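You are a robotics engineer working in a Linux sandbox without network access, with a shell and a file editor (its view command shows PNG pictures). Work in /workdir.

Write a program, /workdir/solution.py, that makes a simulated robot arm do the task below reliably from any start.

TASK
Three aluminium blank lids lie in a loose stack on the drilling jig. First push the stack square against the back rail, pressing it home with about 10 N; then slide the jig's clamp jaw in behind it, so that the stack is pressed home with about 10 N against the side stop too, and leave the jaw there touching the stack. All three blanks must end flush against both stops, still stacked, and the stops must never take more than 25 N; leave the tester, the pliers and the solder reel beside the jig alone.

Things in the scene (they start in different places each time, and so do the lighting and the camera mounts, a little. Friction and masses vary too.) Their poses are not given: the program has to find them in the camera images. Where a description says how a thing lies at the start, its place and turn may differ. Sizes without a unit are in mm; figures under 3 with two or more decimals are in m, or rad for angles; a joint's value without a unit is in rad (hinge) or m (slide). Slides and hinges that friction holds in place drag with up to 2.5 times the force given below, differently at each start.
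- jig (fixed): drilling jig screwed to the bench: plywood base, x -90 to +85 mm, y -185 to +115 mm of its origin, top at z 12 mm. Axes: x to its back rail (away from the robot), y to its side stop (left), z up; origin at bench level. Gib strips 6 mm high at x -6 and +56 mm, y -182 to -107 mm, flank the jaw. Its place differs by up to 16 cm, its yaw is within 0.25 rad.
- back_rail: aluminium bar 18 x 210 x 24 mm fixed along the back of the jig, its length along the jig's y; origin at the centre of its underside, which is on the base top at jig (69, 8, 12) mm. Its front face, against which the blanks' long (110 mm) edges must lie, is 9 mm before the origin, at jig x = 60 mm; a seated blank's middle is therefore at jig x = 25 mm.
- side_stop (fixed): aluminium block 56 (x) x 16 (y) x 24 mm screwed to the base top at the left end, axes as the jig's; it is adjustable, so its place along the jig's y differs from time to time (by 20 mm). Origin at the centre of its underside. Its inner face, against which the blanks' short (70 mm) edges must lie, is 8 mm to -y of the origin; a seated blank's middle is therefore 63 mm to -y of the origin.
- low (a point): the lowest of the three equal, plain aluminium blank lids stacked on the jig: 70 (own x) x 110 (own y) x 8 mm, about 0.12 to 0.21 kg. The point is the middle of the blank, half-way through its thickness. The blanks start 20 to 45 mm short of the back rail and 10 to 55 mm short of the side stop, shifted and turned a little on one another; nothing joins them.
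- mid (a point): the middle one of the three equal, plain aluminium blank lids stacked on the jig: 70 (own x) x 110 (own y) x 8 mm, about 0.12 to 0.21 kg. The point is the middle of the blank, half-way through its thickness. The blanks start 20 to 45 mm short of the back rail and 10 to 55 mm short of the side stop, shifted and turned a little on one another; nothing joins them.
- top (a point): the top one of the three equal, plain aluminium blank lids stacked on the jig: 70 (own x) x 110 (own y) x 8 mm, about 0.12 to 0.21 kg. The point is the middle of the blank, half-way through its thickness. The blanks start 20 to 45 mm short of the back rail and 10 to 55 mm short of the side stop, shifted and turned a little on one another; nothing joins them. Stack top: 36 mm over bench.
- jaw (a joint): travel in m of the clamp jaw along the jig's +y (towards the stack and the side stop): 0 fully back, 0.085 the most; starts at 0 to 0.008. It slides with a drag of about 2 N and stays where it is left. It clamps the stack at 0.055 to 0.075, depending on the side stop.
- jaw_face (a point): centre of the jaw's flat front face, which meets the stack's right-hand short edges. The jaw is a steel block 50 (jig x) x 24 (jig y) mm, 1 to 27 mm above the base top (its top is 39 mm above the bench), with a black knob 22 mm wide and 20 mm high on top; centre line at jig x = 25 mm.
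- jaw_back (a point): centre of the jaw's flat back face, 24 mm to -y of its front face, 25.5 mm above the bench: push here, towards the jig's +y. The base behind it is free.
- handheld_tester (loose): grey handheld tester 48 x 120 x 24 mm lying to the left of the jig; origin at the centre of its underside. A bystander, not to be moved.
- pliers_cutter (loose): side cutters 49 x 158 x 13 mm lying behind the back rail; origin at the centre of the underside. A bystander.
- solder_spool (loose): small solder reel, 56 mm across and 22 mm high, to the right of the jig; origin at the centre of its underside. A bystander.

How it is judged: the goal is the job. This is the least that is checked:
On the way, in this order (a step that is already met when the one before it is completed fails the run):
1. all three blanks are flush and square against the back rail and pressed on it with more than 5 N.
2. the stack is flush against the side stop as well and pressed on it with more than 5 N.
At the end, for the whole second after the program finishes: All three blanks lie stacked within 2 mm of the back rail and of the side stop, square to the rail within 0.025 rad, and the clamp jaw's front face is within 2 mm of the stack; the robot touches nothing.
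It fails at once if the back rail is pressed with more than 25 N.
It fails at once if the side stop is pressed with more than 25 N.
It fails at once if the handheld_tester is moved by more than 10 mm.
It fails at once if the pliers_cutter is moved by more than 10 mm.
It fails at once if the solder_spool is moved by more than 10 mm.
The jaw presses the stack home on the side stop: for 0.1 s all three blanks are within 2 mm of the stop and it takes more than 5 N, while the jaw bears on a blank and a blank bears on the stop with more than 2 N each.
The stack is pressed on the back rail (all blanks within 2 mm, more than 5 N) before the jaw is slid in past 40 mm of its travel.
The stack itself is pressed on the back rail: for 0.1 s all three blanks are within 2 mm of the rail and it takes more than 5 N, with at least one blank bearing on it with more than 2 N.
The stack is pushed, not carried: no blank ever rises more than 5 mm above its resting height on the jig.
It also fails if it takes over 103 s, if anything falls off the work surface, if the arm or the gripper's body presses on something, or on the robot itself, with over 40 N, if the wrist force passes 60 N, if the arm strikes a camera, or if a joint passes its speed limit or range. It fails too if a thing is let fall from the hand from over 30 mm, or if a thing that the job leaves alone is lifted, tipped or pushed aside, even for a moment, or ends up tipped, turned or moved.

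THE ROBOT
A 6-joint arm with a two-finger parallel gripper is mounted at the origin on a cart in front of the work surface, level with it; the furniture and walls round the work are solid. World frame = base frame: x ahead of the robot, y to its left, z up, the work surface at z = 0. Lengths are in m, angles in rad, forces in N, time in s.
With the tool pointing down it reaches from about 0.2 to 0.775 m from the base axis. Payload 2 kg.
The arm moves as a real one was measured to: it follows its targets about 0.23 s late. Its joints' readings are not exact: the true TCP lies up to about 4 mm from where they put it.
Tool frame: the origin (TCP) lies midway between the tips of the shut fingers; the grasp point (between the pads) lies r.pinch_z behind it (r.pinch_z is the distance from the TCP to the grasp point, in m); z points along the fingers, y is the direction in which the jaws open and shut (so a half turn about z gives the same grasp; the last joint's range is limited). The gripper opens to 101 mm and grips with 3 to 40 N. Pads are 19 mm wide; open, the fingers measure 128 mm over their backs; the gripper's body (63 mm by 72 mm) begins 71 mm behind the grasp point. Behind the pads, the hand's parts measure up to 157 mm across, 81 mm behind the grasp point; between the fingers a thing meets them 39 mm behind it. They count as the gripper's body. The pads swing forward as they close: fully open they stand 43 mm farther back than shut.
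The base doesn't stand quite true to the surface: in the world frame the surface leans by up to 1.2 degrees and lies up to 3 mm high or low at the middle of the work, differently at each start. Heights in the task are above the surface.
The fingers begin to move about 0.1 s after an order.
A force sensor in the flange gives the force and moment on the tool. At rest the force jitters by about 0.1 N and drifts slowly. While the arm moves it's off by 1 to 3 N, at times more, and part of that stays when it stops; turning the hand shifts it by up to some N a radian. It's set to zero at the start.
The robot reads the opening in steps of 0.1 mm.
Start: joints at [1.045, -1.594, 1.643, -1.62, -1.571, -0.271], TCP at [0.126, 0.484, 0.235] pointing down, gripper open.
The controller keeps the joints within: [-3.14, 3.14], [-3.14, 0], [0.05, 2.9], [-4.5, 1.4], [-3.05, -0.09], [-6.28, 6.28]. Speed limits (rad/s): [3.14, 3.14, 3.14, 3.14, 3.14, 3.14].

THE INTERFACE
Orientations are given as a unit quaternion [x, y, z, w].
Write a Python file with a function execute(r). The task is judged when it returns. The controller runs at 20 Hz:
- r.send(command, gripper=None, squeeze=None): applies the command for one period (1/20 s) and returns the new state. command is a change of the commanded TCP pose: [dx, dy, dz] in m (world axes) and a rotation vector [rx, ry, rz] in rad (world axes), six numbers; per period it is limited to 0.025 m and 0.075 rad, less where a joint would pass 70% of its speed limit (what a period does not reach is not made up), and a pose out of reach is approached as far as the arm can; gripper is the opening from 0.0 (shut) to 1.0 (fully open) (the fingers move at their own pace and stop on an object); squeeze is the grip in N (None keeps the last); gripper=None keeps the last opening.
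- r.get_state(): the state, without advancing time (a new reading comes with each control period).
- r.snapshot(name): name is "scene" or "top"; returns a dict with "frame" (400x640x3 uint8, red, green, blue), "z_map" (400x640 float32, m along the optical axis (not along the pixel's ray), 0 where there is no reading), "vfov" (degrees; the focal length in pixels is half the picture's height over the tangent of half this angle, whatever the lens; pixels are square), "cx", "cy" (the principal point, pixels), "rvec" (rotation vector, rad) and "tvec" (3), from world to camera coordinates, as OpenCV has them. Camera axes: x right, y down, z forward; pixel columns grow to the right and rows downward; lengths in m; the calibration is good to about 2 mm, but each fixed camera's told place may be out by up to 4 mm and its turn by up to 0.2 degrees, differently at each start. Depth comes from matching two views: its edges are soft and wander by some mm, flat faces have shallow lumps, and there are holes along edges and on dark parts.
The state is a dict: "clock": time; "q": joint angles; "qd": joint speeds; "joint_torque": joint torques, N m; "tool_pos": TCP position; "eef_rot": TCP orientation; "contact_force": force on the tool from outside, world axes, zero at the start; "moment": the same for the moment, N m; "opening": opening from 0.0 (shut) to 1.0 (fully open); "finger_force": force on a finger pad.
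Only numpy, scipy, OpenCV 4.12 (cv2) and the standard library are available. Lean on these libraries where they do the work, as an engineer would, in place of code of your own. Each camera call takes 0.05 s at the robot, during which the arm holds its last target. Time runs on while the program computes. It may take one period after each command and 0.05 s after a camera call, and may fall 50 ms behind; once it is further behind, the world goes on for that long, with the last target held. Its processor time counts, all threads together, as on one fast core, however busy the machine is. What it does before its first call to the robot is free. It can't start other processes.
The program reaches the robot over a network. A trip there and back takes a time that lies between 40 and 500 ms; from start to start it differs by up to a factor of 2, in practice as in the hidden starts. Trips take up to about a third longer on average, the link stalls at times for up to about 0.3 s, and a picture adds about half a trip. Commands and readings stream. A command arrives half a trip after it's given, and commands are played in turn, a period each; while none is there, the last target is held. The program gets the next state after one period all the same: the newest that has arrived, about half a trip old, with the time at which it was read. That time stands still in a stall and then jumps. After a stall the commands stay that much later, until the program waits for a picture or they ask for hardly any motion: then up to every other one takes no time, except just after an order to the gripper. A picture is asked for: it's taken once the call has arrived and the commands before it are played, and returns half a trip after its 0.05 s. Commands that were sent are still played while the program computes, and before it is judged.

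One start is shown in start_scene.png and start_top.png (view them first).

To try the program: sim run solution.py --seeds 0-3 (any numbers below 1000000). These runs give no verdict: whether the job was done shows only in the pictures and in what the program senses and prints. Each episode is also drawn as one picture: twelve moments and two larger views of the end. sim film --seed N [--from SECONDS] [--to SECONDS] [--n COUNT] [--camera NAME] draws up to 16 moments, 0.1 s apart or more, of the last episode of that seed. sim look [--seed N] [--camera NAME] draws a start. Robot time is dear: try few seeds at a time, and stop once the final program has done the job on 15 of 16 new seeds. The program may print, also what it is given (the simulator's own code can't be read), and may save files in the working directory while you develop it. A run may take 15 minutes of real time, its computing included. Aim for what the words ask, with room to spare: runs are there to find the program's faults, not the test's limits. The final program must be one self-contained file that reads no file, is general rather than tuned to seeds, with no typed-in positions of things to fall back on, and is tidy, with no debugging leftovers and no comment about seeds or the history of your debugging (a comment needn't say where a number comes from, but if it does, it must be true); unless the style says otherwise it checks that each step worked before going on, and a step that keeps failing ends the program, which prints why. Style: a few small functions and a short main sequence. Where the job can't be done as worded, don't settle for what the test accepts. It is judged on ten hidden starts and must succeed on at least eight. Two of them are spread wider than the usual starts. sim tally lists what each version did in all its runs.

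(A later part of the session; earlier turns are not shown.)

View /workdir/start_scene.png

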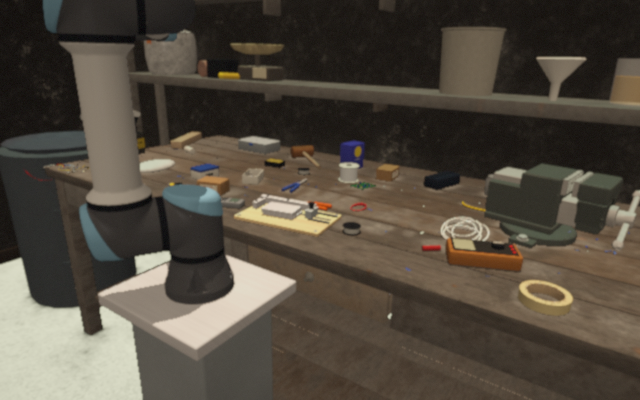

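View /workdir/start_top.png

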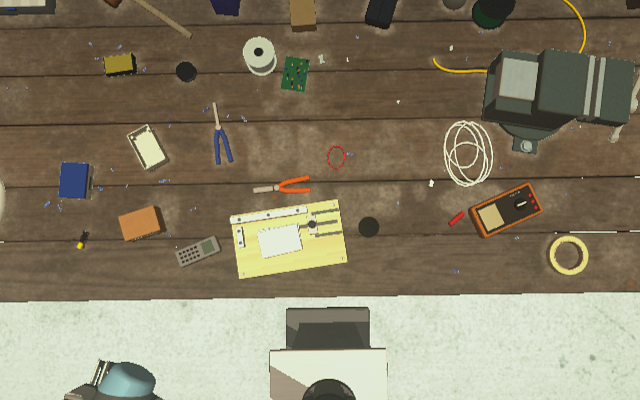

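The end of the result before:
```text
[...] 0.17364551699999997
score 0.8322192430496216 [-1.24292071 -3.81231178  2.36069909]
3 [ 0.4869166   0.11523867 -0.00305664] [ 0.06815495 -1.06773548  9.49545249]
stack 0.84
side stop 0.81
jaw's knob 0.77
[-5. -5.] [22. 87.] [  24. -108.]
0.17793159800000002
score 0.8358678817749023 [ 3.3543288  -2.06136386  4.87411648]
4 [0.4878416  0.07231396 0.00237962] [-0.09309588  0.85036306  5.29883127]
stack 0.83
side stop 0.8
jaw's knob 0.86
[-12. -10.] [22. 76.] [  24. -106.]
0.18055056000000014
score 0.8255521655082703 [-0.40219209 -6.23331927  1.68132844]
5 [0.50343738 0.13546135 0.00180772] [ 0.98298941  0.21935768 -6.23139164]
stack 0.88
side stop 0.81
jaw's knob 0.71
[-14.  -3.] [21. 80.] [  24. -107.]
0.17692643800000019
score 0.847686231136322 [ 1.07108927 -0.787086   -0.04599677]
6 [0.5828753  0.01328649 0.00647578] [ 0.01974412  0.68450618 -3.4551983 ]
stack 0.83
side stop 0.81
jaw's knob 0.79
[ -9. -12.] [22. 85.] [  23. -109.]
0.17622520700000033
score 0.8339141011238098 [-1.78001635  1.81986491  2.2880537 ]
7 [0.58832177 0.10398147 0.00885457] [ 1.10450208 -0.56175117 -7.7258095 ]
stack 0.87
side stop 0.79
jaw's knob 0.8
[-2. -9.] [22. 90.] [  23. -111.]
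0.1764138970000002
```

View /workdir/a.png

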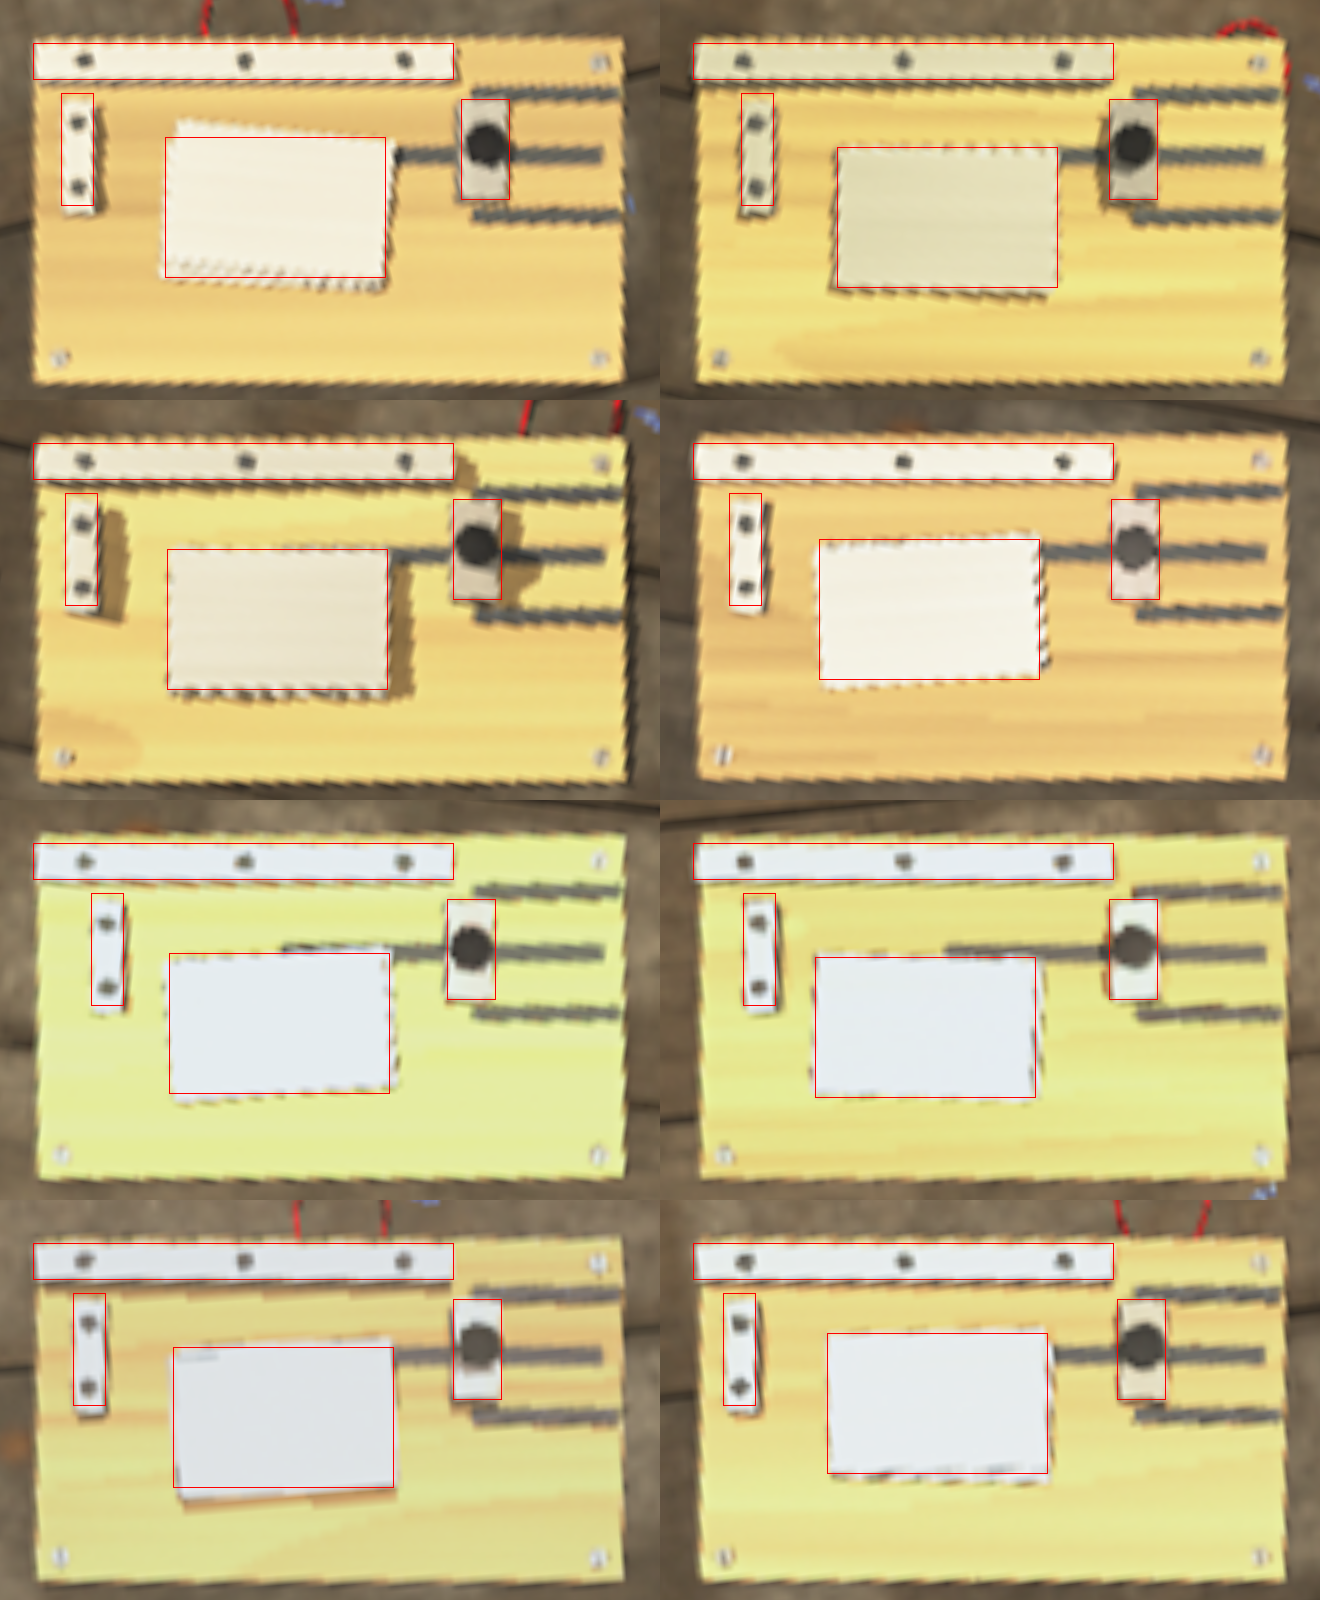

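```bash
cd /workdir; cat > e1b.py <<'E'
import pickle
class Arm:
    def __init__(s,r):
        s.r=r; s.s=r.get_state(); s.p=s.s['tool_pos'].copy(); s.R=Rotation.from_quat(s.s['eef_rot']); s.log=[]; s.tag=0
    def step(s,d=np.zeros(3),w=np.zeros(3),**k):
        s.p=s.p+d; s.R=Rotation.from_rotvec(w)*s.R; s.s=s.r.send(np.r_[d,w],**k)
        s.f=s.j.rot.inv().apply(s.s['contact_force'])
        s.log.append([s.s['clock'],s.tag,*s.j.local(s.p),*s.j.local(s.s['tool_pos']),*s.f,*s.j.rot.inv().apply(s.s['moment']),s.s['opening'],s.s['finger_force']])
    def wait(s,n,**k):
        for _ in range(n): s.step(**k)
    def go(s,p,R=None,v=.2):
        d=p-s.p; w=((R if R is not None else s.R)*s.R.inv()).as_rotvec(); n=int(max(np.linalg.norm(d)/v,np.linalg.norm(w)/.8)*20)+4
        for a in np.diff((1-np.cos(np.linspace(0,np.pi,n+1)))/2): s.step(d*a,w*a)
    def seek(s,d,v,F,mx):
        f0=s.f.copy(); d=np.array(d,float)
        for i in range(int(mx/v*20)):
            s.step(s.j.rot.apply(d)*v*MM/20)
            if -(s.f-f0)@d>F: break
        s.wait(30)
def execute(r):
    v=View(r,2); j=find_jig(v); st,sp,jw=find_parts(v,j)
    a=Arm(r); a.j=j; R=j.rot*Rotation.from_euler('x',np.pi); pics=[]
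    a.step(gripper=.4,squeeze=40)
    a.go(j.world([-78,st[1],100]),R); a.go(j.world([-78,st[1],20]),v=.08); a.wait(20)
    a.tag=1; a.seek([0,0,-1],3,4,40); z=j.local(a.s['tool_pos'])[2]+3
    a.go(j.world([-78,st[1],z])); a.wait(20); pics.append(r.snapshot('scene'))
    a.tag=2; a.go(j.world([-32,st[1],z]),v=.02); a.wait(20)
    a.tag=3; a.seek([1,0,0],1.5,7,25); pics.append(r.snapshot('scene'));pics.append(r.snapshot('top'))
    a.tag=4; a.go(j.world([-35,st[1],z]),v=.02); a.wait(15); a.go(j.world([-35,st[1],90])); a.step(gripper=0)
    R2=R*Rotation.from_euler('z',np.pi/2)
    a.go(j.world([25,jw-25,90]),R2); a.go(j.world([25,jw-25,22]),v=.06); a.wait(20);pics.append(r.snapshot('scene'));pics.append(r.snapshot('top'))
    a.tag=5; a.go(j.world([25,sp-134-9.5-14,22]),v=.02); a.wait(20)
    a.tag=6; a.seek([0,1,0],1.5,7,28)
    a.tag=7; a.go(j.world([25,sp-170,22]),v=.03); a.wait(15); a.go(j.world([25,sp-170,120]))
    a.go(np.array([.3,-.3,.3]),Rotation.from_euler('xz',[np.pi,-1.2]));a.go(np.array([-.15,-.5,.33]),Rotation.from_euler('xz',[np.pi,-2.6]));a.wait(15)
    pics.append(r.snapshot('scene'));pics.append(r.snapshot('top'));a.wait(25,gripper=.4);pics.append(r.snapshot('scene'))
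    a.go(a.p,Rotation.from_euler('xz',[np.pi,-2.6+1.57]));a.wait(15);pics.append(r.snapshot('scene'))
    pickle.dump((np.array(a.log),pics),open('data/e1.pkl','wb'))
E
cat vis.py e1b.py > e1.py; sim run e1.py --seeds 4; python3 -c "import matplotlib"
```

```text
seed 4: ran (70.06 s, 0.23 s of it while the program computed)
  peaks (forces smoothed over 0.04 s; joint_speed as a share of its limit): {'wrist_N': 47.23, 'joint_speed': 0.36}
  printed:
    score 0.8276478052139282 [ 0.42500857 -0.79536513  0.37942718]
    stack 0.83
    side stop 0.8
    jaw's knob 0.86
    [-12. -10.] [22. 76.] [  24. -106.]
seed 4 drawn, picture: /workdir/pics/film_9_4.png
1 run
Traceback (most recent call last):
  File "<string>", line 1, in <module>
    import matplotlib
ModuleNotFoundError: No module named 'matplotlib'
```

```bash
cd /workdir; cat > p1.py <<'E'
import pickle,numpy as np,cv2
np.set_printoptions(suppress=True,precision=2,linewidth=200,threshold=100000)
L,P=pickle.load(open('data/e1.pkl','rb'))
for t in range(1,8):
    l=L[L[:,1]==t]; print(t)
    if t in(1,3,6): l=np.r_[l[:-44:10],l[-44::2]]
    else: l=l[:70:4]
    for x in l: print(' '.join('%7.2f'%v for v in x[[0,2,3,4,5,6,7,8,9,10,11,12,13,14]]))
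cv2.imwrite('a.png',np.vstack([np.hstack([p['frame'][...,::-1] for p in P[i:i+3]]) for i in (0,3,6)]))
E
python3 p1.py
```

View /workdir/a.png

```text
1
   6.06  -78.00  -10.00   19.85  -78.00  -10.00   20.01    0.69    3.11    0.11    0.09   -0.05   -0.03    0.40
   6.56  -78.00  -10.00   18.35  -78.00  -10.00   19.63    0.53    3.15    0.48    0.07   -0.03   -0.03    0.40
   7.06  -78.00  -10.00   16.85  -78.00  -10.00   18.19    0.71    2.81    0.68    0.07   -0.04   -0.03    0.40
   7.56  -78.00  -10.00   15.35  -78.01  -10.00   16.69    0.80    3.11    0.35    0.08   -0.05   -0.03    0.40
   8.06  -78.00  -10.00   13.85  -78.00  -10.00   15.19    1.07    3.12   -0.00    0.10   -0.05   -0.02    0.40
   8.56  -78.00  -10.00   12.35  -78.01  -10.00   13.69    0.63    3.20    0.06    0.11   -0.05   -0.03    0.40
   9.06  -78.00  -10.00   10.85  -78.00  -10.00   12.19    0.58    2.94    0.45    0.08   -0.04   -0.03    0.40
   9.56  -78.00  -10.00    9.35  -78.00  -10.00   10.69    0.42    2.72    0.66    0.08   -0.04   -0.02    0.40
  10.05  -78.00  -10.00    7.85  -78.01  -10.00    9.21    0.02    2.85    0.47    0.08   -0.03   -0.02    0.40
  10.56  -78.00  -10.00    7.10  -77.92  -10.05    8.31  -12.62    5.45   28.73    0.96    4.31   -0.06    0.40
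  10.86  -78.00  -10.00    7.10  -77.87  -10.07    8.21  -19.23    6.73   41.70    1.39    6.37   -0.07    0.40
  10.96  -78.00  -10.00    7.10  -77.87  -10.07    8.20  -19.83    6.84   42.52    1.42    6.49   -0.08    0.40
  11.06  -78.00  -10.00    7.10  -77.86  -10.07    8.21  -19.88    6.98   42.72    1.42    6.53   -0.07    0.40
  11.16  -78.00  -10.00    7.10  -77.86  -10.07    8.21  -20.04    6.87   42.85    1.43    6.56   -0.07    0.40
  11.26  -78.00  -10.00    7.10  -77.86  -10.07    8.21  -20.04    6.83   43.16    1.41    6.57   -0.07    0.40
  11.36  -78.00  -10.00    7.10  -77.86  -10.07    8.21  -19.96    6.68   42.76    1.42    6.59   -0.08    0.40
  11.46  -78.00  -10.00    7.10  -77.86  -10.07    8.21  -20.06    6.79   42.92    1.44    6.58   -0.08    0.40
  11.56  -78.00  -10.00    7.10  -77.86  -10.07    8.21  -20.16    6.88   43.05    1.43    6.58   -0.08    0.40
  11.66  -78.00  -10.00    7.10  -77.86  -10.07    8.21  -19.94    7.03   42.96    1.45    6.58   -0.07    0.40
  11.76  -78.00  -10.00    7.10  -77.86  -10.07    8.21  -20.30    6.88   43.08    1.43    6.58   -0.07    0.40
  11.86  -78.00  -10.00    7.70  -77.86  -10.07    8.21  -19.96    7.04   43.09    1.44    6.58   -0.08    0.40
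  11.96  -78.00  -10.00   10.60  -77.86  -10.07    8.21  -20.15    7.01   43.13    1.43    6.57   -0.09    0.40
  12.06  -78.00  -10.00   11.21  -77.86  -10.07    8.21  -20.18    6.95   42.68    1.43    6.58   -0.07    0.40
  12.16  -78.00  -10.00   11.21  -77.90  -10.06    8.25  -16.84    6.39   35.72    1.22    5.55   -0.08    0.40
  12.26  -78.00  -10.00   11.21  -78.00   -9.99    8.59    0.20    3.87    0.57    0.12    0.10   -0.04    0.40
  12.36  -78.00  -10.00   11.21  -77.97   -9.99    9.60    0.66    2.84    0.65    0.09   -0.04   -0.03    0.40
  12.46  -78.00  -10.00   11.21  -77.98  -10.00   10.44    0.66    2.96    0.19    0.09   -0.05   -0.02    0.40
  12.56  -78.00  -10.00   11.21  -77.99  -10.00   10.87    0.44    3.05   -0.12    0.09   -0.04   -0.03    0.40
  12.66  -78.00  -10.00   11.21  -77.98  -10.01   11.07    0.54    3.37    0.02    0.10   -0.04   -0.01    0.40
  12.76  -78.00  -10.00   11.21  -78.01  -10.00   11.14    0.58    3.34    0.13    0.10   -0.04   -0.03    0.40
  12.85  -78.00  -10.00   11.21  -78.00  -10.00   11.18    0.39    3.05    0.36    0.08   -0.04   -0.02    0.40
  12.96  -78.00  -10.00   11.21  -78.01  -10.00   11.19    0.40    3.04   -0.08    0.09   -0.04   -0.02    0.40
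2
  13.45  -77.95  -10.00   11.21  -78.01  -10.00   11.20    0.61    3.00    0.28    0.08   -0.04   -0.04    0.40
  13.65  -76.83  -10.00   11.21  -78.00  -10.00   11.21    0.60    3.04    0.09    0.09   -0.06   -0.02    0.40
  13.85  -74.28  -10.00   11.21  -77.89   -9.98   11.21    0.47    3.12    0.03    0.09   -0.04   -0.02    0.40
  14.05  -70.46  -10.00   11.21  -76.94  -10.00   11.21    0.52    3.11    0.20    0.09   -0.03   -0.03    0.40
  14.24  -65.64  -10.00   11.21  -74.82  -10.00   11.22    0.28    2.88   -0.04    0.10   -0.05   -0.02    0.40
  14.45  -60.12  -10.00   11.21  -71.21  -10.00   11.21    0.29    2.26    0.45    0.08   -0.03   -0.03    0.40
  14.65  -54.26  -10.00   11.21  -66.66  -10.01   11.21    0.11    3.12    0.36    0.09   -0.04   -0.04    0.40
  14.85  -48.46  -10.00   11.21  -61.34  -10.01   11.23    0.11    2.17    0.23    0.07   -0.03   -0.04    0.40
  15.05  -43.08  -10.00   11.21  -55.62  -10.01   11.23    0.21    2.32   -0.27    0.07   -0.04   -0.02    0.40
  15.25  -38.48  -10.00   11.21  -49.97   -9.95   11.17   -0.88    3.16    0.56    0.29    0.38    0.02    0.40
  15.45  -34.96  -10.00   11.21  -44.58   -9.97   11.15   -1.40    3.32    1.49    0.12    0.44   -0.04    0.40
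  15.65  -32.75  -10.00   11.21  -39.82  -10.01   11.19   -1.31    3.08    1.41    0.08    0.48   -0.04    0.40
  15.85  -32.00  -10.00   11.21  -36.08  -10.00   11.18   -1.65    2.74    1.85    0.09    0.48   -0.03    0.40
  16.05  -32.00  -10.00   11.21  -33.59  -10.00   11.18   -2.02    2.79    1.04    0.08    0.48   -0.04    0.40
  16.25  -32.00  -10.00   11.21  -32.47  -10.01   11.18   -2.17    2.86    1.26    0.09    0.50   -0.04    0.40
  16.45  -32.00  -10.00   11.21  -32.20  -10.00   11.18   -1.91    2.83    1.32    0.09    0.50   -0.05    0.40
  16.65  -32.00  -10.00   11.21  -32.15  -10.00   11.18   -1.70    2.89    1.24    0.08    0.51   -0.04    0.40
  16.85  -32.00  -10.00   11.21  -32.14  -10.01   11.18   -1.83    2.55    1.40    0.08    0.51   -0.05    0.40
3
  16.89  -31.92  -10.00   11.21  -32.14  -10.01   11.18   -2.00    2.56    1.36    0.08    0.52   -0.04    0.40
  17.40  -31.17  -10.00   11.21  -31.95  -10.00   11.18   -1.66    2.88    1.54    0.08    0.50   -0.03    0.40
  17.89  -30.42  -10.00   11.21  -31.25  -10.00   11.18   -1.45    3.24    1.27    0.08    0.48   -0.04    0.40
  18.40  -29.67  -10.00   11.21  -30.49  -10.00   11.18   -1.54    2.72    1.40    0.07    0.49   -0.04    0.40
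  18.90  -28.92  -10.00   11.21  -29.73  -10.01   11.18   -1.97    2.54    1.36    0.08    0.48   -0.03    0.40
  19.40  -28.17  -10.00   11.21  -28.99  -10.00   11.17   -1.65    2.81    1.48    0.08    0.49   -0.03    0.40
  19.90  -27.42  -10.00   11.21  -28.24  -10.00   11.18   -1.60    3.20    1.46    0.08    0.48   -0.03    0.40
  20.40  -26.67  -10.00   11.21  -27.49  -10.00   11.18   -1.35    3.09    1.38    0.09    0.48   -0.04    0.40
  20.90  -25.92  -10.00   11.21  -26.74  -10.00   11.17   -1.55    2.84    1.60    0.09    0.48   -0.05    0.40
  21.40  -25.17  -10.00   11.21  -25.99  -10.00   11.17   -1.89    2.97    1.30    0.09    0.50   -0.05    0.40
  21.90  -24.42  -10.00   11.21  -25.24  -10.00   11.17   -1.47    3.22    1.63    0.08    0.49   -0.03    0.40
  22.40  -23.67  -10.00   11.21  -24.49  -10.00   11.17   -1.47    3.36    1.75    0.08    0.49   -0.04    0.40
  22.90  -22.92  -10.00   11.21  -23.74  -10.00   11.18   -1.44    3.24    1.46    0.08    0.48   -0.04    0.40
  23.40  -22.17  -10.00   11.21  -22.98  -10.00   11.18   -1.68    2.87    1.32    0.09    0.50   -0.03    0.40
  23.90  -21.42  -10.00   11.21  -22.24  -10.00   11.17   -1.39    2.96    1.14    0.07    0.48   -0.04    0.40
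  24.40  -20.67  -10.00   11.21  -21.49  -10.00   11.17   -1.61    2.99    1.51    0.08    0.49   -0.03    0.40
  24.89  -19.92  -10.00   11.21  -20.75  -10.00   11.17   -1.77    3.14    1.31    0.10    0.48   -0.04    0.40
  25.40  -19.17  -10.00   11.21  -19.98  -10.00   11.18   -1.66    2.93    0.97    0.08    0.48   -0.04    0.40
  25.89  -18.42  -10.00   11.21  -19.25  -10.00   11.18   -1.23    2.87    1.50    0.08    0.48   -0.03    0.40
  26.40  -17.67  -10.00   11.21  -18.49  -10.00   11.17   -1.71    2.77    1.13    0.09    0.48   -0.05    0.40
  26.90  -16.92  -10.00   11.21  -17.73  -10.00   11.17   -1.85    3.22    1.30    0.10    0.48   -0.04    0.40
  27.40  -16.17  -10.00   11.21  -16.99  -10.00   11.17   -1.59    3.35    1.22    0.09    0.48   -0.04    0.40
  27.90  -15.42  -10.00   11.21  -16.24  -10.00   11.17   -1.56    3.08    1.60    0.09    0.48   -0.04    0.40
  28.40  -14.67  -10.00   11.21  -15.49  -10.00   11.17   -1.46    2.60    1.45    0.07    0.48   -0.04    0.40
  28.90  -13.92  -10.00   11.21  -14.78   -9.99   11.16   -1.96    2.94    1.63    0.10    0.63   -0.05    0.40
  29.40  -13.17  -10.00   11.21  -14.05   -9.99   11.16   -2.40    2.90    1.73    0.09    0.73   -0.05    0.40
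  29.50  -13.02  -10.00   11.21  -13.91   -9.99   11.16   -2.49    3.14    2.02    0.11    0.79   -0.06    0.40
  29.60  -12.87  -10.00   11.21  -13.77   -9.98   11.16   -2.65    3.04    1.56    0.11    0.78   -0.05    0.40
  29.70  -12.72  -10.00   11.21  -13.62   -9.98   11.15   -2.56    3.21    1.85    0.10    0.78   -0.05    0.40
  29.80  -12.57  -10.00   11.21  -13.51   -9.99   11.14   -3.37    2.99    2.30    0.10    1.07   -0.04    0.40
  29.90  -12.42  -10.00   11.21  -13.46  -10.00   11.13   -5.49    2.72    4.23    0.10    1.58   -0.02    0.40
  30.00  -12.27  -10.00   11.21  -13.43  -10.00   11.12   -6.83    2.81    5.54    0.11    2.11   -0.00    0.40
  30.10  -12.12  -10.00   11.21  -13.40  -10.00   11.11   -8.71    3.13    7.27    0.13    2.64    0.00    0.40
  30.20  -12.05  -10.00   11.21  -13.38  -10.00   11.11  -10.66    2.75    8.76    0.14    3.22    0.01    0.40
  30.30  -12.05  -10.00   11.21  -13.35  -10.00   11.10  -12.31    2.99   10.55    0.15    3.77    0.02    0.40
  30.40  -12.05  -10.00   11.21  -13.32  -10.00   11.09  -14.31    3.03   12.02    0.16    4.33    0.03    0.40
  30.50  -12.05  -10.00   11.21  -13.29  -10.00   11.09  -15.89    3.06   13.44    0.17    4.82    0.01    0.40
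  30.60  -12.05  -10.00   11.21  -13.28  -10.00   11.09  -16.43    3.28   14.24    0.18    5.05    0.02    0.40
  30.70  -12.05  -10.00   11.21  -13.28  -10.00   11.08  -17.04    3.32   14.63    0.20    5.18    0.03    0.40
  30.80  -12.05  -10.00   11.21  -13.27  -10.00   11.09  -17.09    3.24   14.63    0.18    5.23    0.03    0.40
  30.90  -12.05  -10.00   11.21  -13.27  -10.00   11.09  -17.04    3.34   14.92    0.19    5.25    0.01    0.40
  31.00  -12.05  -10.00   11.21  -13.27  -10.00   11.09  -17.46    3.10   14.71    0.19    5.27    0.02    0.40
  31.10  -12.05  -10.00   11.21  -13.27  -10.00   11.09  -17.06    3.09   14.83    0.18    5.27    0.01    0.40
  31.20  -12.05  -10.00   11.21  -13.27  -10.00   11.09  -17.16    3.03   14.70    0.19    5.26    0.01    0.40
  31.30  -12.05  -10.00   11.21  -13.27  -10.00   11.09  -17.10    3.41   14.57    0.18    5.27    0.02    0.40
  31.39  -12.05  -10.00   11.21  -13.27  -10.00   11.09  -17.26    3.25   14.79    0.19    5.27    0.02    0.40
  31.49  -12.05  -10.00   11.21  -13.27  -10.01   11.09  -17.00    3.35   14.63    0.19    5.27    0.01    0.40
  31.59  -12.05  -10.00   11.21  -13.27  -10.00   11.09  -17.26    3.17   14.41    0.19    5.27    0.02    0.40
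4
  32.49  -12.13  -10.00   11.21  -13.27  -10.00   11.09  -17.31    3.02   14.55    0.19    5.28    0.03    0.40
  32.69  -14.08  -10.00   11.21  -13.27  -10.00   11.09  -17.62    3.38   14.47    0.19    5.27    0.02    0.40
  32.89  -18.19  -10.00   11.21  -13.32  -10.05   11.10  -13.81    2.97   10.98    0.08    4.17    0.02    0.40
  33.09  -23.52  -10.00   11.21  -13.91  -10.01   11.23   -0.25    2.91   -0.02    0.08   -0.04   -0.03    0.40
  33.29  -28.86  -10.00   11.21  -17.46  -10.00   11.20    1.00    2.38    0.56    0.10   -0.05   -0.02    0.40
  33.49  -32.97  -10.00   11.21  -22.38  -10.00   11.21    0.10    3.45   -0.47    0.09   -0.06   -0.03    0.40
  33.69  -34.92  -10.00   11.21  -27.56  -10.00   11.22    0.96    2.58    0.72    0.06   -0.05   -0.01    0.40
  33.89  -35.00  -10.00   11.21  -31.79  -10.00   11.23    1.20    2.95   -0.08    0.09   -0.04   -0.01    0.40
  34.09  -35.00  -10.00   11.21  -34.17   -9.99   11.21    0.88    3.19   -0.45    0.11   -0.05   -0.02    0.40
  34.29  -35.00  -10.00   11.21  -34.84   -9.99   11.21    0.55    3.16    0.31    0.09   -0.05   -0.03    0.40
  34.49  -35.00  -10.00   11.21  -34.98  -10.00   11.20    0.68    2.60   -0.06    0.09   -0.07   -0.03    0.40
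  34.69  -35.00  -10.00   34.24  -35.00  -10.00   11.21    1.00    3.12    0.11    0.09   -0.06   -0.03    0.40
  34.89  -35.00  -10.00   76.40  -35.13   -9.97   12.43    1.04    2.69   -0.65    0.08   -0.06   -0.03    0.40
  35.09  -35.00  -10.00   90.00  -34.91  -10.02   31.36    0.85    2.22   -0.53    0.09   -0.04   -0.03    0.40
  35.29  -33.73  -12.82   90.00  -34.19  -10.20   65.89    0.65    3.04   -0.10    0.09   -0.05   -0.02    0.40
  35.49  -30.02  -21.04   90.00  -34.48  -10.29   84.74    0.18    3.66    0.21    0.10   -0.04   -0.03    0.26
  35.69  -24.19  -33.96   90.00  -33.70  -12.66   89.04    0.89    3.26   -0.51    0.13   -0.03   -0.01    0.01
  35.89  -16.73  -50.49   90.00  -30.54  -19.72   89.85    1.54    3.39    0.03    0.13   -0.03   -0.03   -0.00
5
  40.38   25.00 -142.96   22.00   25.00 -143.00   22.00    4.07    3.21    0.50    0.10   -0.14   -0.05   -0.00
  40.58   25.00 -141.99   22.00   25.00 -143.00   22.00    3.92    3.01    0.40    0.10   -0.15   -0.07   -0.00
  40.78   25.00 -139.78   22.00   25.00 -142.86   22.00    4.03    2.95    0.46    0.11   -0.15   -0.06   -0.00
  40.98   25.00 -136.42   22.00   25.00 -142.08   21.99    4.22    3.22    0.77    0.09   -0.15   -0.06   -0.00
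  41.17   25.00 -132.09   22.00   25.00 -140.24   22.00    3.89    3.22   -0.11    0.08   -0.15   -0.06   -0.00
  41.38   25.00 -127.00   22.00   25.01 -137.07   22.00    4.18    2.74   -0.10    0.07   -0.14   -0.05   -0.00
  41.58   25.00 -121.38   22.00   25.00 -132.99   22.00    3.64    2.98   -0.12    0.07   -0.15   -0.06   -0.00
  41.78   25.00 -115.51   22.00   25.00 -128.42   22.02    4.30   -0.09   -1.15   -0.85   -0.26   -0.05   -0.00
  41.98   25.00 -109.68   22.00   24.99 -123.01   22.02    3.99    0.81   -0.35   -0.83   -0.19   -0.04   -0.00
  42.18   25.00 -104.17   22.00   24.99 -117.25   22.02    3.96   -0.42   -1.00   -0.83   -0.14   -0.04   -0.00
  42.38   25.00  -99.24   22.00   24.97 -111.44   22.02    3.05    0.55   -0.42   -0.83   -0.11   -0.04   -0.00
  42.58   25.00  -95.14   22.00   24.96 -106.00   22.03    3.86   -2.06   -1.02   -1.29   -0.12   -0.04   -0.00
  42.78   25.00  -92.06   22.00   24.96 -101.04   22.03    4.22   -1.58   -1.48   -1.26   -0.07   -0.03   -0.00
  42.98   25.00  -90.15   22.00   24.95  -96.93   22.03    3.65   -1.38   -1.11   -1.24   -0.03   -0.03   -0.00
  43.18   25.00  -89.50   22.00   24.94  -93.47   22.03    3.23   -1.36   -1.09   -1.23   -0.03   -0.03   -0.00
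  43.38   25.00  -89.50   22.00   24.94  -91.29   22.03    3.48   -1.17   -0.66   -1.20    0.01   -0.02   -0.00
  43.58   25.00  -89.50   22.00   24.94  -90.33   22.03    3.76   -1.31   -0.53   -1.19    0.01   -0.03   -0.00
  43.78   25.00  -89.50   22.00   24.93  -90.08   22.02    3.73   -0.87   -0.69   -1.19   -0.00   -0.04   -0.00
6
  44.23   25.00  -89.43   22.00   24.94  -90.03   22.03    3.52   -0.64   -0.95   -1.19    0.01   -0.03   -0.00
  44.73   25.00  -88.68   22.00   24.93  -89.85   22.03    3.55   -0.93   -0.70   -1.19    0.02   -0.03   -0.00
  45.23   25.00  -87.92   22.00   24.93  -89.13   22.03    3.22   -1.06   -0.55   -1.20    0.03   -0.03   -0.00
  45.73   25.00  -87.17   22.00   24.93  -88.38   22.02    3.46   -1.13   -0.56   -1.21    0.03   -0.02   -0.00
  46.23   25.00  -86.42   22.00   24.93  -87.64   22.03    3.02   -1.13   -0.44   -1.20    0.06   -0.04   -0.00
  46.73   25.00  -85.67   22.00   24.92  -86.88   22.02    3.15   -1.05   -0.84   -1.20    0.07   -0.03   -0.00
  47.23   25.00  -84.92   22.00   24.92  -86.13   22.02    2.92   -1.31   -0.46   -1.20    0.06   -0.02   -0.00
  47.73   25.00  -84.17   22.00   24.93  -85.38   22.03    3.06   -1.24   -0.45   -1.21    0.08   -0.03   -0.00
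  48.23   25.00  -83.42   22.00   24.92  -84.63   22.03    3.20   -1.17   -0.42   -1.21    0.09   -0.03   -0.00
  48.73   25.00  -82.67   22.00   24.92  -83.88   22.03    3.38   -1.27   -0.74   -1.19    0.08   -0.03   -0.00
  49.23   25.00  -81.92   22.00   24.92  -83.14   22.03    3.47   -1.24   -0.47   -1.21    0.09   -0.04   -0.00
  49.73   25.00  -81.17   22.00   24.92  -82.38   22.02    3.64   -0.99   -0.34   -1.19    0.10   -0.04   -0.00
  50.23   25.00  -80.42   22.00   24.92  -81.63   22.03    3.31   -1.28   -0.50   -1.20    0.11   -0.03   -0.00
  50.73   25.00  -79.67   22.00   24.91  -80.93   22.03    3.34   -1.48   -0.75   -1.32    0.11   -0.03   -0.00
  51.23   25.00  -78.92   22.00   24.91  -80.18   22.03    3.89   -1.39   -0.77   -1.32    0.09   -0.04   -0.00
  51.73   25.00  -78.17   22.00   24.91  -79.44   22.03    3.73   -1.83   -0.40   -1.32    0.10   -0.02   -0.00
  52.23   25.00  -77.42   22.00   24.90  -78.72   22.02    3.59   -1.83   -0.54   -1.41    0.13   -0.02   -0.00
  52.73   25.00  -76.67   22.00   24.91  -77.97   22.03    3.46   -2.05   -0.26   -1.41    0.12   -0.01   -0.00
  52.78   25.00  -76.60   22.00   24.91  -77.92   22.03    3.71   -2.40   -0.61   -1.58    0.11   -0.02   -0.00
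  52.88   25.00  -76.45   22.00   24.90  -77.88   22.03    3.53   -3.27   -0.78   -1.84    0.09   -0.03   -0.00
  52.98   25.00  -76.30   22.00   24.91  -77.85   22.04    3.57   -4.25   -1.17   -2.13    0.07   -0.02   -0.00
  53.08   25.00  -76.15   22.00   24.91  -77.82   22.05    3.54   -5.14   -1.48   -2.44    0.06   -0.02   -0.00
  53.18   25.00  -76.00   22.00   24.91  -77.79   22.05    3.64   -6.12   -1.59   -2.75    0.04   -0.02   -0.00
  53.28   25.00  -75.85   22.00   24.90  -77.76   22.06    3.54   -6.82   -1.94   -3.04    0.02   -0.01   -0.00
  53.38   25.00  -75.70   22.00   24.90  -77.74   22.06    4.10   -7.70   -2.33   -3.34    0.00   -0.01   -0.00
  53.48   25.00  -75.62   22.00   24.90  -77.71   22.07    3.94   -8.88   -2.57   -3.64   -0.03   -0.00   -0.00
  53.58   25.00  -75.62   22.00   24.90  -77.68   22.07    4.15   -9.89   -2.94   -3.93   -0.05    0.00   -0.00
  53.68   25.00  -75.62   22.00   24.89  -77.65   22.07    3.99  -10.74   -3.25   -4.24   -0.07   -0.00   -0.00
  53.77   25.00  -75.62   22.00   24.90  -77.64   22.08    3.93  -11.45   -3.65   -4.48   -0.08    0.00   -0.00
  53.88   25.00  -75.62   22.00   24.89  -77.63   22.08    4.12  -11.59   -3.65   -4.63   -0.08   -0.01   -0.00
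  53.98   25.00  -75.62   22.00   24.89  -77.62   22.08    3.69  -12.02   -3.78   -4.69   -0.08   -0.01   -0.00
  54.08   25.00  -75.62   22.00   24.90  -77.62   22.08    3.81  -12.36   -3.86   -4.72   -0.08    0.01   -0.00
  54.18   25.00  -75.62   22.00   24.89  -77.62   22.08    4.05  -12.16   -4.02   -4.75   -0.09    0.01   -0.00
  54.28   25.00  -75.62   22.00   24.89  -77.62   22.08    4.23  -12.26   -3.53   -4.75   -0.09    0.00   -0.00
  54.38   25.00  -75.62   22.00   24.89  -77.62   22.08    3.99  -12.40   -3.76   -4.75   -0.08    0.01   -0.00
  54.48   25.00  -75.62   22.00   24.90  -77.62   22.09    3.79  -12.26   -3.83   -4.76   -0.09    0.00   -0.00
  54.58   25.00  -75.62   22.00   24.89  -77.62   22.08    4.25  -12.52   -3.51   -4.75   -0.09   -0.00   -0.00
  54.68   25.00  -75.62   22.00   24.90  -77.62   22.09    3.95  -12.21   -3.93   -4.74   -0.10    0.01   -0.00
  54.77   25.00  -75.62   22.00   24.89  -77.62   22.08    3.86  -12.33   -3.61   -4.75   -0.08    0.00   -0.00
  54.88   25.00  -75.62   22.00   24.89  -77.62   22.08    3.87  -12.21   -3.81   -4.74   -0.09    0.01   -0.00
7
  54.98   25.00  -75.77   22.00   24.89  -77.62   22.08    3.95  -12.14   -3.33   -4.74   -0.08    0.01   -0.00
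  55.18   25.00  -79.15   22.00   24.90  -77.62   22.09    3.83  -12.09   -4.08   -4.76   -0.09    0.01   -0.00
  55.38   25.00  -85.88   22.00   24.89  -77.78   22.07    3.73   -9.33   -2.41   -3.87   -0.00   -0.00   -0.00
  55.58   25.00  -93.63   22.00   24.98  -78.86   22.00    4.12    3.67   -0.16    0.11   -0.16   -0.06   -0.00
  55.78   25.00  -99.71   22.00   25.01  -84.59   22.00    3.95    3.34    0.09    0.11   -0.14   -0.06   -0.00
  55.98   25.00 -102.00   22.00   25.02  -91.80   22.00    4.40    3.51    0.33    0.08   -0.15   -0.06   -0.00
  56.18   25.00 -102.00   22.00   25.01  -97.97   21.99    4.55    3.42    0.20    0.09   -0.17   -0.07   -0.00
  56.38   25.00 -102.00   22.00   25.00 -101.00   21.99    4.53    3.32   -0.84    0.08   -0.16   -0.06   -0.00
  56.58   25.00 -102.00   22.00   24.99 -101.83   22.00    4.18    3.13   -0.22    0.09   -0.16   -0.05   -0.00
  56.78   25.00 -102.00   23.42   25.00 -101.97   22.00    4.41    3.43   -0.51    0.09   -0.16   -0.07   -0.00
  56.98   25.00 -102.00   53.62   24.99 -101.99   22.00    4.52    3.41   -0.23    0.08   -0.16   -0.06   -0.00
  57.18   25.00 -102.00   98.84   24.83 -101.92   25.13    3.74    2.70   -0.96    0.09   -0.16   -0.06   -0.00
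  57.38   25.00 -102.00  120.00   25.18 -102.08   49.12    3.09    2.00   -1.76    0.08   -0.17   -0.06   -0.00
  57.58   19.68 -107.34  123.67   25.80 -102.33   86.31    3.41    4.51   -0.41    0.09   -0.16   -0.06   -0.00
  57.78    4.17 -122.92  134.38   25.24 -102.52  112.53    5.02    2.74    0.52    0.11   -0.17   -0.06   -0.00
  57.98  -20.22 -147.41  151.22   20.09 -107.09  121.98    4.82    2.92   -0.94    0.13   -0.20   -0.07   -0.00
  58.18  -51.41 -178.73  172.75    6.70 -120.67  132.47    3.03    3.31   -0.24    0.13   -0.21   -0.07   -0.00
  58.38  -86.77 -214.23  197.16  -15.27 -143.28  148.12    5.66    2.57   -1.39    0.13   -0.20   -0.07   -0.00
```

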